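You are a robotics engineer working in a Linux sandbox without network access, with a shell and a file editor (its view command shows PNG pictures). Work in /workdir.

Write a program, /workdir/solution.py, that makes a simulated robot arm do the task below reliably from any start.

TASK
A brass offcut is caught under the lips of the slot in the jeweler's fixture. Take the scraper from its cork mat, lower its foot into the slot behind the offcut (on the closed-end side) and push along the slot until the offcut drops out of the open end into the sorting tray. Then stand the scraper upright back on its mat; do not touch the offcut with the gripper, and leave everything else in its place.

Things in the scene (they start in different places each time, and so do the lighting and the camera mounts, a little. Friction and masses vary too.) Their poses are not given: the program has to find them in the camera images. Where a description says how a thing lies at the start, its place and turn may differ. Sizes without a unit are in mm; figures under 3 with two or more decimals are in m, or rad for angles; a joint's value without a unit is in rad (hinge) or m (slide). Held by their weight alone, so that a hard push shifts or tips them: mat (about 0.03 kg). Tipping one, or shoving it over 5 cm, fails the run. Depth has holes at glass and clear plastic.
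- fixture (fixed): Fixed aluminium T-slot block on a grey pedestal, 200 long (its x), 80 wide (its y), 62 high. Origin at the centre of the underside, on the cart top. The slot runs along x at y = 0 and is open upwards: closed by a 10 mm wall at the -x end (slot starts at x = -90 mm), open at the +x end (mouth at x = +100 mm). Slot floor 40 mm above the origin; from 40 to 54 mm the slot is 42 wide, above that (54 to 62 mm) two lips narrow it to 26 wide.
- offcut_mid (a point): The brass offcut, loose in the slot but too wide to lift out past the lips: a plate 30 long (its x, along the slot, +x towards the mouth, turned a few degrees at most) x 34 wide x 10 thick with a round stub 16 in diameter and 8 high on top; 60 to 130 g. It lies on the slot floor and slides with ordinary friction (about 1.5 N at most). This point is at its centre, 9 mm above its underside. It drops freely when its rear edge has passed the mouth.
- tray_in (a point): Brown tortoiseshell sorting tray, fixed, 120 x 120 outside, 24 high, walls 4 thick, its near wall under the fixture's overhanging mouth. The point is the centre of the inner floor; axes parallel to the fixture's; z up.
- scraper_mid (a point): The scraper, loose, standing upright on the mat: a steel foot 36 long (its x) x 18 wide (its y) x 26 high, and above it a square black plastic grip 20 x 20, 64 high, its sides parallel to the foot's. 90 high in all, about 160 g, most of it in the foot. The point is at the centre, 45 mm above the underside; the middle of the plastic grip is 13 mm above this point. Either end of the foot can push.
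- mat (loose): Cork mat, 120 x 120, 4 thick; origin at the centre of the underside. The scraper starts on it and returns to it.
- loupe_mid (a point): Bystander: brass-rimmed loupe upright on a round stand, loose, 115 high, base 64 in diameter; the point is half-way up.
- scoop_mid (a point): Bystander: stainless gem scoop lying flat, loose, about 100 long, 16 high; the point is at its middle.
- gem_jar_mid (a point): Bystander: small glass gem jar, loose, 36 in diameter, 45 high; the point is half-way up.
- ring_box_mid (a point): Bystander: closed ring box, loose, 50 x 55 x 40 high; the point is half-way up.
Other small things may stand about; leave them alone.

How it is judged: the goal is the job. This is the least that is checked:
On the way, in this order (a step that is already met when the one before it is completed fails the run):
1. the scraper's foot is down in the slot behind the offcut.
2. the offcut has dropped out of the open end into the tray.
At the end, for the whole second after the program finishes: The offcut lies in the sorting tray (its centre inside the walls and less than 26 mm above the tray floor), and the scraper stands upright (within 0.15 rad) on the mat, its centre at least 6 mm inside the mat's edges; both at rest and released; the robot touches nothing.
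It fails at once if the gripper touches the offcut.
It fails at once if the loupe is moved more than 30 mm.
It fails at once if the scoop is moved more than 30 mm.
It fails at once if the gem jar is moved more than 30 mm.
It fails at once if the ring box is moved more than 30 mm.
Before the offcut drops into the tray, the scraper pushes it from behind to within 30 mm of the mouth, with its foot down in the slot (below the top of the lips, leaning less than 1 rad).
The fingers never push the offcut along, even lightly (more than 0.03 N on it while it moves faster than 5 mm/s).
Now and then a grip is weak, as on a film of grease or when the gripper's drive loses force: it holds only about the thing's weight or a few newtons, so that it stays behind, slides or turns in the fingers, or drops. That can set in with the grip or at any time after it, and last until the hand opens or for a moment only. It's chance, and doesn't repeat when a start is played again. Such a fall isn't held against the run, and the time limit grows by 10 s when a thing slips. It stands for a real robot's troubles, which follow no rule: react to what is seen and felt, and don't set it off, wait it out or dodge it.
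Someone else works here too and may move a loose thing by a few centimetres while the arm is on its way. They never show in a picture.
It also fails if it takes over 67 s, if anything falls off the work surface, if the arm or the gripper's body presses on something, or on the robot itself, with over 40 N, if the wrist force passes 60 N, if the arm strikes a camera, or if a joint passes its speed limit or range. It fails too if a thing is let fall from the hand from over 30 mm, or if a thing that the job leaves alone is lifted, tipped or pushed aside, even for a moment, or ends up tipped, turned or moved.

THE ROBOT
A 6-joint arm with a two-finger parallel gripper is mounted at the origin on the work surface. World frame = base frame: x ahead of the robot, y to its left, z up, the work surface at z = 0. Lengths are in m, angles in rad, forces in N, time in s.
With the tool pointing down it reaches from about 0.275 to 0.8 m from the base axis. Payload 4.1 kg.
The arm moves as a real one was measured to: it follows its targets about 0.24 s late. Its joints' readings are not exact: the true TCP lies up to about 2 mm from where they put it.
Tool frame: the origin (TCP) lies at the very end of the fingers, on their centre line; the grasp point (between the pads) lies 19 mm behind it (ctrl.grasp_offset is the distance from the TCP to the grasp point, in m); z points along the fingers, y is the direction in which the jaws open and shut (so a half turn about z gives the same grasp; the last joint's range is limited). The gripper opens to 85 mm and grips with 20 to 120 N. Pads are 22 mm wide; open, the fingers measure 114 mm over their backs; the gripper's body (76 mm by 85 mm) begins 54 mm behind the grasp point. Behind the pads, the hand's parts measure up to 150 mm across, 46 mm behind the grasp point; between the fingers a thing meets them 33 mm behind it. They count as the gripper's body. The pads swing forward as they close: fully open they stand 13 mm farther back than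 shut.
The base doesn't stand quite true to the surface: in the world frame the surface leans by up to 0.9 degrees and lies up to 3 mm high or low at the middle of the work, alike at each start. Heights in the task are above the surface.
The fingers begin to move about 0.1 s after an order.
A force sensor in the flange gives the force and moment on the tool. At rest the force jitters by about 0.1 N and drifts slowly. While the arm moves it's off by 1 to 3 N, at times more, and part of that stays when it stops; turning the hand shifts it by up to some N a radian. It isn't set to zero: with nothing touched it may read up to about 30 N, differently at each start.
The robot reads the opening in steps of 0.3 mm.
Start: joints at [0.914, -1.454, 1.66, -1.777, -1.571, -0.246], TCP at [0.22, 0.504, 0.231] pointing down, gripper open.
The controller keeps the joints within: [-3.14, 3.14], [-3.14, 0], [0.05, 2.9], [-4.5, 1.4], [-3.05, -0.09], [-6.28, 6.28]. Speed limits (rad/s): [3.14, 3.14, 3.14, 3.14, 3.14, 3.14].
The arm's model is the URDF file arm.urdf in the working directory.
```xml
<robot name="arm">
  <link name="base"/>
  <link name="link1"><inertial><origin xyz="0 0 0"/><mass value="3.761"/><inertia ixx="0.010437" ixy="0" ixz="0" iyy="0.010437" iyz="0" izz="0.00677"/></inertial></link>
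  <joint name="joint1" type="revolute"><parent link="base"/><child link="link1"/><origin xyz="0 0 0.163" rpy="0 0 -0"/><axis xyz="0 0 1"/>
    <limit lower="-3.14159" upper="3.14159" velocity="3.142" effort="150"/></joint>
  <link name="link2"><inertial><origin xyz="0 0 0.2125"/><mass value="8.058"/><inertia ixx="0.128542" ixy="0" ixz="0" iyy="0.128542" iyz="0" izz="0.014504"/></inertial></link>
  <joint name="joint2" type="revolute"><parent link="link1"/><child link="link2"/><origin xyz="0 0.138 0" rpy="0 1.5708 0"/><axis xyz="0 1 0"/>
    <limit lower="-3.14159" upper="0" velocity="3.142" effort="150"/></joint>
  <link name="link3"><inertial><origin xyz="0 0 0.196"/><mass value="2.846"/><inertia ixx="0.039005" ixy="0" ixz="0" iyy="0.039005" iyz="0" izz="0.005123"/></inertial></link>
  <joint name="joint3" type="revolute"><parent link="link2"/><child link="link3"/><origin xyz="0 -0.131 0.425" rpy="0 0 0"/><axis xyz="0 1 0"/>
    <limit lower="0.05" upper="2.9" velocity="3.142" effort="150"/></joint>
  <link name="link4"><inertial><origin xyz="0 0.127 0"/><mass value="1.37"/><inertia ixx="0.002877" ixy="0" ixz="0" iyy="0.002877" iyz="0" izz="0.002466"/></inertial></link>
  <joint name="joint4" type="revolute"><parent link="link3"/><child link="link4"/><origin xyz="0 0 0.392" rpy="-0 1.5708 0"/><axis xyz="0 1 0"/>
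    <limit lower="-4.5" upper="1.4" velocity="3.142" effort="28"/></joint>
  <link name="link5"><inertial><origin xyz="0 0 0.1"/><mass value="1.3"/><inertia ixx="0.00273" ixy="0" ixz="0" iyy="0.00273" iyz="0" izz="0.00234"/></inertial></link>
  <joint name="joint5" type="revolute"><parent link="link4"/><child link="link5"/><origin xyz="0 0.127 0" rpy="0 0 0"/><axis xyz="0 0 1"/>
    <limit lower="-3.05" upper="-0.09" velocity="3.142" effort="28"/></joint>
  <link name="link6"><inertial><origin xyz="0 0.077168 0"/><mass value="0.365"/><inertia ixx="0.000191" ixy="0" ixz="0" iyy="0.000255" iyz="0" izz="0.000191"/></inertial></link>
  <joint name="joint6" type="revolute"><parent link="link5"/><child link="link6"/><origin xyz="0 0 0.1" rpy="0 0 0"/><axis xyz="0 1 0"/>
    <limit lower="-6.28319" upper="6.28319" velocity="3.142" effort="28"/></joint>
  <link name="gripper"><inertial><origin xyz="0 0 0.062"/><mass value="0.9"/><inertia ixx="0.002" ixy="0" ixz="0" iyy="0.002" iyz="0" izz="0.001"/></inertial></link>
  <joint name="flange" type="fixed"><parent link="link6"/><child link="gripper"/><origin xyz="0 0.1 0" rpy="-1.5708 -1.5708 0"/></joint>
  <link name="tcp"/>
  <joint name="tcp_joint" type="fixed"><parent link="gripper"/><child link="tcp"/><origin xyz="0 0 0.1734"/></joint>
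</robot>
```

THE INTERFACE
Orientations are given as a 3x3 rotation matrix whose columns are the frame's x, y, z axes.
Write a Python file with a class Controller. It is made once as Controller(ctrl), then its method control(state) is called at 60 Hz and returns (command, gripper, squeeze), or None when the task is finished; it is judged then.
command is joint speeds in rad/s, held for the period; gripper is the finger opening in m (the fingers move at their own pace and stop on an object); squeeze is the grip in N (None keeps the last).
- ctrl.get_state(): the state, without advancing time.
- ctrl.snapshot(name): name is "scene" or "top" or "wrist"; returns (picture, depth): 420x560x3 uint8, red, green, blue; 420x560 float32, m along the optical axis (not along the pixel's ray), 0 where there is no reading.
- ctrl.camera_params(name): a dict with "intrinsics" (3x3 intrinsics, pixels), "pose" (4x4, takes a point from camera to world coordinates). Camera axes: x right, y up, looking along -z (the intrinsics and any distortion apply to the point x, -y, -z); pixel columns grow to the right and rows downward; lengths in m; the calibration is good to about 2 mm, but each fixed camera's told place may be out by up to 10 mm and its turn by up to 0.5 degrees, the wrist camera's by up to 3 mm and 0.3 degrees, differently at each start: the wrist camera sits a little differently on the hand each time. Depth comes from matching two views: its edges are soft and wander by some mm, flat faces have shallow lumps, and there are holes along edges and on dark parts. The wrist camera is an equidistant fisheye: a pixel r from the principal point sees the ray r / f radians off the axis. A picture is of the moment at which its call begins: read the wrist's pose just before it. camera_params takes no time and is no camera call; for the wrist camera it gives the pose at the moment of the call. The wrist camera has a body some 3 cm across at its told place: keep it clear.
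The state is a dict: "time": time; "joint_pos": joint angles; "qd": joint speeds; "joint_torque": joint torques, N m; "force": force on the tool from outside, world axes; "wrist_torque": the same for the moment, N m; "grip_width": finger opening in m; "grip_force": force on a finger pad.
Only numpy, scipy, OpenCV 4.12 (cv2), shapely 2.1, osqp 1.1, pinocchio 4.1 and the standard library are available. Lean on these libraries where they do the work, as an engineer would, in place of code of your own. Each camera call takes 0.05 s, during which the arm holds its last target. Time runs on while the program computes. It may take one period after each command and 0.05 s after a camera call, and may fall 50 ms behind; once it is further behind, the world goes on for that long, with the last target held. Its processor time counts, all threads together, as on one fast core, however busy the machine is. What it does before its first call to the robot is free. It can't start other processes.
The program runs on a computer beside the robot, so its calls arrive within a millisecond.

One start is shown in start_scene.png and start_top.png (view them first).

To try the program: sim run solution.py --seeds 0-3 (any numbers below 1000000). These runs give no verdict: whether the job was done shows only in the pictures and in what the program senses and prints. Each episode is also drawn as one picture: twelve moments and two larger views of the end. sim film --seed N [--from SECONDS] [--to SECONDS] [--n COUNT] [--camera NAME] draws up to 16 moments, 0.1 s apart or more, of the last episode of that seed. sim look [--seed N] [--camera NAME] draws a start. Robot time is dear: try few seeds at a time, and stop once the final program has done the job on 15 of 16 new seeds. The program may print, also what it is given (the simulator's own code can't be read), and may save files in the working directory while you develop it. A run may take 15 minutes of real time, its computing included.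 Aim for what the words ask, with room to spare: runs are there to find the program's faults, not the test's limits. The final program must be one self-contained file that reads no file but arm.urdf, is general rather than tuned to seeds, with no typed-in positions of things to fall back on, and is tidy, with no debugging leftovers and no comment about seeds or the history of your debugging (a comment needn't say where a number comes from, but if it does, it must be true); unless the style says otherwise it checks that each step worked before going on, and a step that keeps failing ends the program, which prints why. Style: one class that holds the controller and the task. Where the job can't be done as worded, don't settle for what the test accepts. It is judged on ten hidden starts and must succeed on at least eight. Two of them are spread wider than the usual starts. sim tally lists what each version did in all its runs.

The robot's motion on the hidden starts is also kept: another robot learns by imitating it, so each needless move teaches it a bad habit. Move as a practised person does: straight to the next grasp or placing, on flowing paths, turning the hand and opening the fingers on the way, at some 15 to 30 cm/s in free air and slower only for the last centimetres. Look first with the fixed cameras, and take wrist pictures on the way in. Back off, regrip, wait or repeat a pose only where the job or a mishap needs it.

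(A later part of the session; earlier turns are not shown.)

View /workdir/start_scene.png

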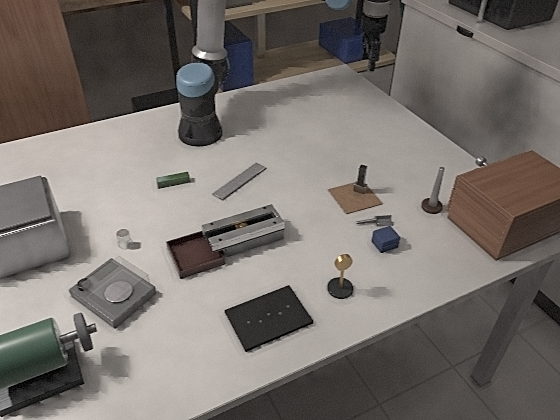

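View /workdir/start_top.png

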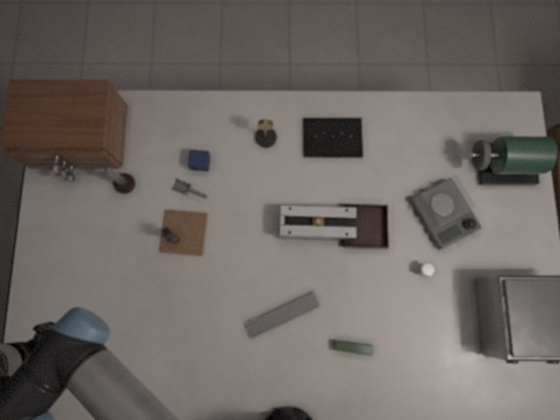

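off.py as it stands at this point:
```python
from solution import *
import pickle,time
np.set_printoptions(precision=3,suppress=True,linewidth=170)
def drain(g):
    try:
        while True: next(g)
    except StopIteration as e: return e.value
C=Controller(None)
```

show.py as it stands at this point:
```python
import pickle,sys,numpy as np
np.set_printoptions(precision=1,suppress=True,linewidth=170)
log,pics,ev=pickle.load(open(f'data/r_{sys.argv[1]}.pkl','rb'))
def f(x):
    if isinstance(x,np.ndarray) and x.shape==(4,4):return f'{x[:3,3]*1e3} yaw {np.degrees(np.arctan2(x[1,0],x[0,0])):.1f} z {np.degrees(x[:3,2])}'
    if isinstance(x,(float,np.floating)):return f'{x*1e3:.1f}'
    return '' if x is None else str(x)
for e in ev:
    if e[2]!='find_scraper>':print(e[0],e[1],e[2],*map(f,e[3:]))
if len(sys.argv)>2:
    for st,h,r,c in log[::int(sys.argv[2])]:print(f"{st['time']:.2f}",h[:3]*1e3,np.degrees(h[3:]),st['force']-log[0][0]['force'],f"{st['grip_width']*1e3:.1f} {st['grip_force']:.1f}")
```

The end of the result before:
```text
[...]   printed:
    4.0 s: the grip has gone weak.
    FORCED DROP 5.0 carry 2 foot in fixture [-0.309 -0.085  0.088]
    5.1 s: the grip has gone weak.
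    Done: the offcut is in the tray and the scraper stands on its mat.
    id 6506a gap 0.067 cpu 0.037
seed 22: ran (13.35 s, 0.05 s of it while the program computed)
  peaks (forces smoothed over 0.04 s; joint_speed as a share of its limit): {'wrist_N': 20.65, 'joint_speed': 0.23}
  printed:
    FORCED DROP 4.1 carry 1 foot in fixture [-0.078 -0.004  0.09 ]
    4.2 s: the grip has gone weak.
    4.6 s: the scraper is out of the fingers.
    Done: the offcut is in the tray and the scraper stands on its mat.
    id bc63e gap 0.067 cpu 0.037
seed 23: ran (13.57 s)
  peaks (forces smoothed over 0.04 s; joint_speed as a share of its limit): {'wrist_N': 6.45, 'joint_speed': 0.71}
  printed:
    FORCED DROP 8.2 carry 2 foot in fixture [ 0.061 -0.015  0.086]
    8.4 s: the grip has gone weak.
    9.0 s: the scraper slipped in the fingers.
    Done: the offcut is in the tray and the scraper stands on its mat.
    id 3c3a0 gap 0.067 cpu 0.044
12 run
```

```bash
cd /workdir; cat >> off.py <<'E'
import glob
def load(i):
    log,_,ev=pickle.load(open(f'data/r_{i}.pkl','rb'));pics=sum([pickle.load(open(f,'rb')) for f in sorted(glob.glob(f'data/p_{i}_*'))],[]);return log,ev,pics
def setup(pics,ev,k):
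    C.state=pics[0][2];v=C.make_view(*pics[0][1]);C.look=lambda n:ret(v);drain(C.survey())
    now,a,st,C.fixture,C.held,C.scraper,C.jaw_axis=pics[k];C.state=st;C.now=now;C.joint_target=st['joint_pos'];C.target=np.zeros(5);C.moves=[];C.freeze()
    return C.make_view(*a)
def ret(v):
    return v
    yield
E
cat > t.py <<'E'
from off import *
ims=[]
for i in ('98922','ade14','bc057'):
    log,ev,pics=load(i);k=[e[1] for e in ev if e[2]=='plan_righting>'][0]
    v=setup(pics,ev,k);C.scraper=drain(C.find_scraper(v,.25,False));print(i,C.scraper[:3,3],C.mat[:3,3],C.target);ims.append(v.rgb)
    C.jaw_axis=int(np.argmin(np.abs(C.scraper[2,:2])))
    around = thin(v.points[v.valid & (v.height > 0.008)], 6000).astype(float)
    around = around[box_distance(to_local(C.scraper, around), SCRAPER)[0] > 0.007]
    tall = C.obstacles[C.obstacles[:, 2] > 0.03]
    def col(hand,opening=.042):
        pose=hand_frame(hand);f=[[0,0,-.02],[.011,opening/2+.014,.02]]
        return [int(np.sum(box_distance(to_local(pose,around),b[None])[0]<0)) for b in np.vstack([[f],HAND])],int(np.sum(box_distance(to_local(pose,tall),HAND[2:])[0]<.008)),(transform(pose, HAND[:, 0])[:, 2] - HAND[:, 1] @ np.abs(pose[2, :3])).min().round(3)
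    near=jaw_yaw(C.scraper[:3,C.jaw_axis],C.target[3])
    for reach in (.8,.6,.42):
      for yaw in (near,nearest_turn(near+np.pi,C.target[3])):
        g=np.r_[transform(C.scraper,.047*UP)+.003*UP,yaw,np.clip(C.lean(yaw),-reach,reach)]
        j=C.follow(C.joint_target,C.target,g);q=C.joint_target
        for b in np.linspace(C.target,g,9):q=C.inverse(b,q)
        C.forward(q);W=np.array([C.data.oMi[i].translation for i in (4,5,6)])
        print(g,j is not None,q,W[:,2],np.hypot(*W[:,:2].T),col(g))
        if j is not None:
            print('   ',[(C.follow(j,g,p:=np.r_[transform(C.mat,.051*UP),yaw+t,g[4]-C.lean(yaw)]) is not None,) for t in np.arange(-3,5)*np.pi/4])
k=[e[1] for e in ev if e[2]=='grip>'];print(k)
cv2.imwrite('pics/d.png',np.hstack(ims)[...,::-1])
E
python3 t.py; python3 show.py bc057 4 | awk '$1>9.5 && $1<12'; sim film --seed 20 --from 9.5 --to 12 --n 8 --camera wrist
```

View /workdir/pics/d.png

```text
98922 [0.481 0.171 0.014] [0.348 0.3   0.004] [0.514 0.155 0.181 2.724 0.   ]
[ 0.522  0.147  0.019  2.599 -0.8  ] True [-0.129 -0.87   1.435 -1.38  -1.278 -2.845] [0.278 0.278 0.209] [0.605 0.62  0.691] ([50, 257, 433, 343, 0], 137, np.float64(0.034))
    [(True,), (True,), (True,), (False,), (False,), (False,), (True,), (True,)]
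[0.522 0.147 0.019 5.74  0.8  ] True [-0.129 -0.87   1.435 -1.381 -1.278 -5.986] [0.278 0.278 0.209] [0.605 0.62  0.691] ([50, 257, 433, 343, 0], 137, np.float64(0.034))
    [(True,), (True,), (True,), (False,), (False,), (False,), (False,), (False,)]
[ 0.522  0.147  0.019  2.599 -0.6  ] True [-0.103 -0.987  1.585 -1.614 -1.328 -2.771] [0.297 0.297 0.244] [0.558 0.574 0.657] ([38, 256, 266, 181, 0], 85, np.float64(0.041))
    [(True,), (True,), (False,), (False,), (False,), (False,), (True,), (True,)]
[0.522 0.147 0.019 5.74  0.6  ] True [-0.103 -0.987  1.585 -1.615 -1.328 -5.913] [0.297 0.297 0.244] [0.558 0.574 0.657] ([38, 256, 266, 181, 0], 85, np.float64(0.041))
    [(True,), (True,), (False,), (False,), (False,), (False,), (False,), (False,)]
[ 0.522  0.147  0.019  2.599 -0.42 ] True [-0.073 -1.08   1.715 -1.827 -1.385 -2.708] [0.305 0.305 0.268] [0.516 0.533 0.623] ([26, 258, 61, 0, 0], 14, np.float64(0.048))
    [(True,), (True,), (False,), (False,), (False,), (False,), (True,), (True,)]
[0.522 0.147 0.019 5.74  0.42 ] True [-0.073 -1.08   1.715 -1.827 -1.385 -5.849] [0.305 0.305 0.268] [0.516 0.533 0.623] ([26, 258, 61, 0, 0], 14, np.float64(0.048))
    [(True,), (True,), (False,), (False,), (False,), (False,), (False,), (False,)]
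ade14 [0.377 0.304 0.016] [ 0.383  0.365 -0.002] [0.415 0.297 0.182 2.88  0.   ]
[0.332 0.315 0.022 2.909 0.8  ] False [ 0.845 -1.137  2.464 -3.351 -2.255 -2.228] [0.168 0.168 0.212] [0.273 0.304 0.387] ([0, 0, 0, 0, 0], 1, np.float64(0.037))
[ 0.332  0.315  0.022 -0.233 -0.8  ] False [ 0.845 -1.148  2.471 -3.343 -2.255  0.921] [0.171 0.171 0.214] [0.271 0.302 0.385] ([0, 0, 0, 0, 0], 1, np.float64(0.037))
[0.332 0.315 0.022 2.909 0.6  ] False [ 0.747 -1.283  2.44  -3.092 -2.059 -2.253] [0.212 0.212 0.247] [0.278 0.309 0.395] ([0, 0, 0, 0, 0], 0, np.float64(0.045))
[ 0.332  0.315  0.022 -0.233 -0.6  ] False [ 0.747 -1.289  2.442 -3.087 -2.059  0.891] [0.213 0.213 0.248] [0.277 0.308 0.394] ([0, 0, 0, 0, 0], 0, np.float64(0.045))
[0.332 0.315 0.022 2.909 0.42 ] False [ 0.656 -1.369  2.394 -2.871 -1.893 -2.297] [0.244 0.244 0.271] [0.289 0.318 0.408] ([0, 0, 0, 0, 0], 0, np.float64(0.051))
[ 0.332  0.315  0.022 -0.233 -0.42 ] False [ 0.656 -1.371  2.395 -2.869 -1.893  0.845] [0.245 0.245 0.272] [0.288 0.318 0.407] ([0, 0, 0, 0, 0], 0, np.float64(0.051))
bc057 [0.514 0.067 0.021] [0.568 0.207 0.01 ] [0.548 0.053 0.185 2.701 0.   ]
[0.487 0.028 0.024 4.116 0.8  ] True [-0.684 -1.325  2.436 -2.592 -0.775 -4.837] [0.224 0.224 0.215] [0.277 0.308 0.4  ] ([0, 92, 383, 623, 190], 338, np.float64(0.039))
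    [(True,), (True,), (True,), (True,), (True,), (True,), (False,), (False,)]
[ 0.487  0.028  0.024  0.974 -0.8  ] True [-0.683 -1.324  2.437 -2.594 -0.775 -1.695] [0.224 0.224 0.215] [0.277 0.308 0.4  ] ([0, 92, 383, 623, 0], 220, np.float64(0.039))
    [(True,), (True,), (True,), (True,), (True,), (True,), (True,), (True,)]
[0.487 0.028 0.024 4.116 0.6  ] True [-0.575 -1.379  2.387 -2.594 -0.971 -4.686] [0.249 0.249 0.25 ] [0.29  0.32  0.413] ([0, 73, 74, 178, 0], 75, np.float64(0.047))
    [(True,), (True,), (True,), (True,), (True,), (True,), (False,), (False,)]
[ 0.487  0.028  0.024  0.974 -0.6  ] True [-0.575 -1.378  2.387 -2.595 -0.971 -1.544] [0.248 0.248 0.25 ] [0.29  0.32  0.413] ([0, 73, 74, 178, 0], 72, np.float64(0.047))
    [(True,), (True,), (True,), (True,), (True,), (True,), (True,), (False,)]
[0.487 0.028 0.024 4.116 0.42 ] True [-0.467 -1.399  2.326 -2.555 -1.155 -4.571] [0.268 0.268 0.274] [0.308 0.336 0.429] ([0, 4, 0, 0, 0], 5, np.float64(0.054))
    [(True,), (False,), (True,), (False,), (True,), (True,), (False,), (False,)]
[ 0.487  0.028  0.024  0.974 -0.42 ] True [-0.467 -1.399  2.326 -2.555 -1.155 -1.429] [0.268 0.268 0.274] [0.308 0.336 0.429] ([0, 4, 0, 0, 0], 5, np.float64(0.054))
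    [(True,), (False,), (True,), (False,), (True,), (True,), (False,), (False,)]
[11, 14, 22, 25, 36]
11.05 22 grip>
11.35 22 recover>
11.57 23 find_offcut  
11.57 23 offcut_in_tray False 
11.57 23 release>
11.82 23 release< 
11.88 24 refine_fixture False [ 450.5 -114.8    4.6] yaw -88.9 z [ 0.3  0.4 57.3]
11.88 24 find_mat  
11.88 24 find_offcut  
11.88 24 offcut_in_tray False 
11.95 24 find_scraper< 
11.95 24 search>
9.55 [509.1  55.8 181.8] [228.9  30.9] [  1.5 -14.7  -2.5] 42.0 0.0
9.62 [507.9  55.9 179.2] [231.6  32.1] [  0.5 -14.9  -2.6] 42.0 0.0
9.68 [507.2  55.9 174.4] [233.5  33. ] [  1.7 -14.4  -1.7] 42.0 0.0
9.75 [506.8  55.9 167. ] [234.8  33.6] [  1.3 -14.4  -2.4] 42.0 0.0
9.82 [506.7  55.9 157.2] [235.6  34. ] [  1.  -13.9  -2.3] 42.0 0.0
9.88 [506.8  55.8 145.2] [236.   34.2] [  0.9 -14.5  -2.8] 42.0 0.0
9.95 [507.   55.7 131.6] [236.1  34.3] [  2.1 -14.6  -3.4] 42.0 0.0
10.02 [507.1  55.6 117.2] [236.2  34.3] [  1.7 -14.   -3.4] 42.0 0.0
10.08 [507.2  55.6 102.6] [236.2  34.4] [  1.  -14.2  -4. ] 42.0 0.0
10.15 [507.1  55.6  88.6] [236.2  34.4] [  0.4 -13.5  -4.3] 42.0 0.0
10.22 [507.   55.7  75.9] [236.2  34.4] [  1.5 -13.9  -3.7] 42.0 0.0
10.28 [506.8  55.8  65.1] [236.2  34.4] [  1.8 -14.4  -3.7] 42.0 0.0
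10.35 [506.5  55.9  56.5] [236.2  34.4] [  1.3 -14.9  -3.2] 42.0 0.0
10.42 [506.3  56.   50.4] [236.2  34.4] [  0.6 -14.2  -3.2] 42.0 0.0
10.48 [506.1  56.1  46.6] [236.2  34.4] [  1.  -13.9  -4.1] 42.0 0.0
10.55 [506.1  56.2  44.6] [236.2  34.4] [  1.3 -14.2  -3.8] 42.0 0.0
10.62 [506.   56.2  43.2] [236.2  34.4] [  1.4 -14.1  -3.4] 42.0 0.0
10.68 [506.   56.2  41.7] [236.2  34.4] [  1.5 -13.9  -3.3] 42.0 0.0
10.75 [506.   56.2  40.1] [236.2  34.4] [  1.2 -14.   -3. ] 42.0 0.0
10.82 [506.   56.2  38.5] [236.2  34.4] [  1.1 -14.4  -3.2] 42.0 0.0
10.88 [505.9  56.2  37.2] [236.2  34.4] [  1.1 -14.2  -3.1] 42.0 0.0
10.95 [505.9  56.2  36.3] [236.2  34.4] [  1.1 -13.9  -3.2] 42.0 0.0
11.02 [505.9  56.3  36. ] [236.2  34.4] [  1.1 -13.7  -3.3] 42.0 0.0
11.08 [505.9  56.2  35.9] [236.2  34.4] [  0.7 -14.2  -2.9] 42.0 0.0
11.15 [505.9  56.3  35.8] [236.2  34.4] [  0.8 -14.4  -3. ] 42.0 0.0
11.22 [505.9  56.2  35.8] [236.2  34.4] [  0.5 -14.3  -2.8] 33.6 0.0
11.28 [505.9  56.2  35.8] [236.2  34.4] [  0.7 -14.2  -2.8] 23.7 0.0
11.35 [506.1  56.2  35.9] [236.2  34.4] [  1.3 -14.1   1. ] 15.2 61.1
11.42 [506.1  56.2  35.9] [236.2  34.4] [  0.9 -14.4  -0.7] 14.9 58.5
11.48 [506.1  56.2  35.9] [236.2  34.4] [  0.7 -14.6  -0.8] 14.9 58.5
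11.60 [506.1  56.2  35.9] [236.2  34.4] [  0.5 -14.2  -0.8] 14.9 58.5
11.67 [506.1  56.2  35.9] [236.2  34.4] [  0.7 -14.4  -0.6] 14.9 58.5
11.73 [505.9  56.2  35.8] [236.2  34.4] [  1.1 -14.5  -3.1] 23.4 0.0
11.80 [505.9  56.2  35.8] [236.2  34.4] [  1.3 -14.   -2.9] 33.3 0.0
11.92 [505.9  56.2  35.8] [236.2  34.4] [  1.2 -14.7  -3.2] 49.4 0.0
11.98 [505.9  56.2  35.8] [236.2  34.4] [  1.1 -14.4  -3. ] 49.9 0.0
picture: /workdir/pics/part_3_20.png
```

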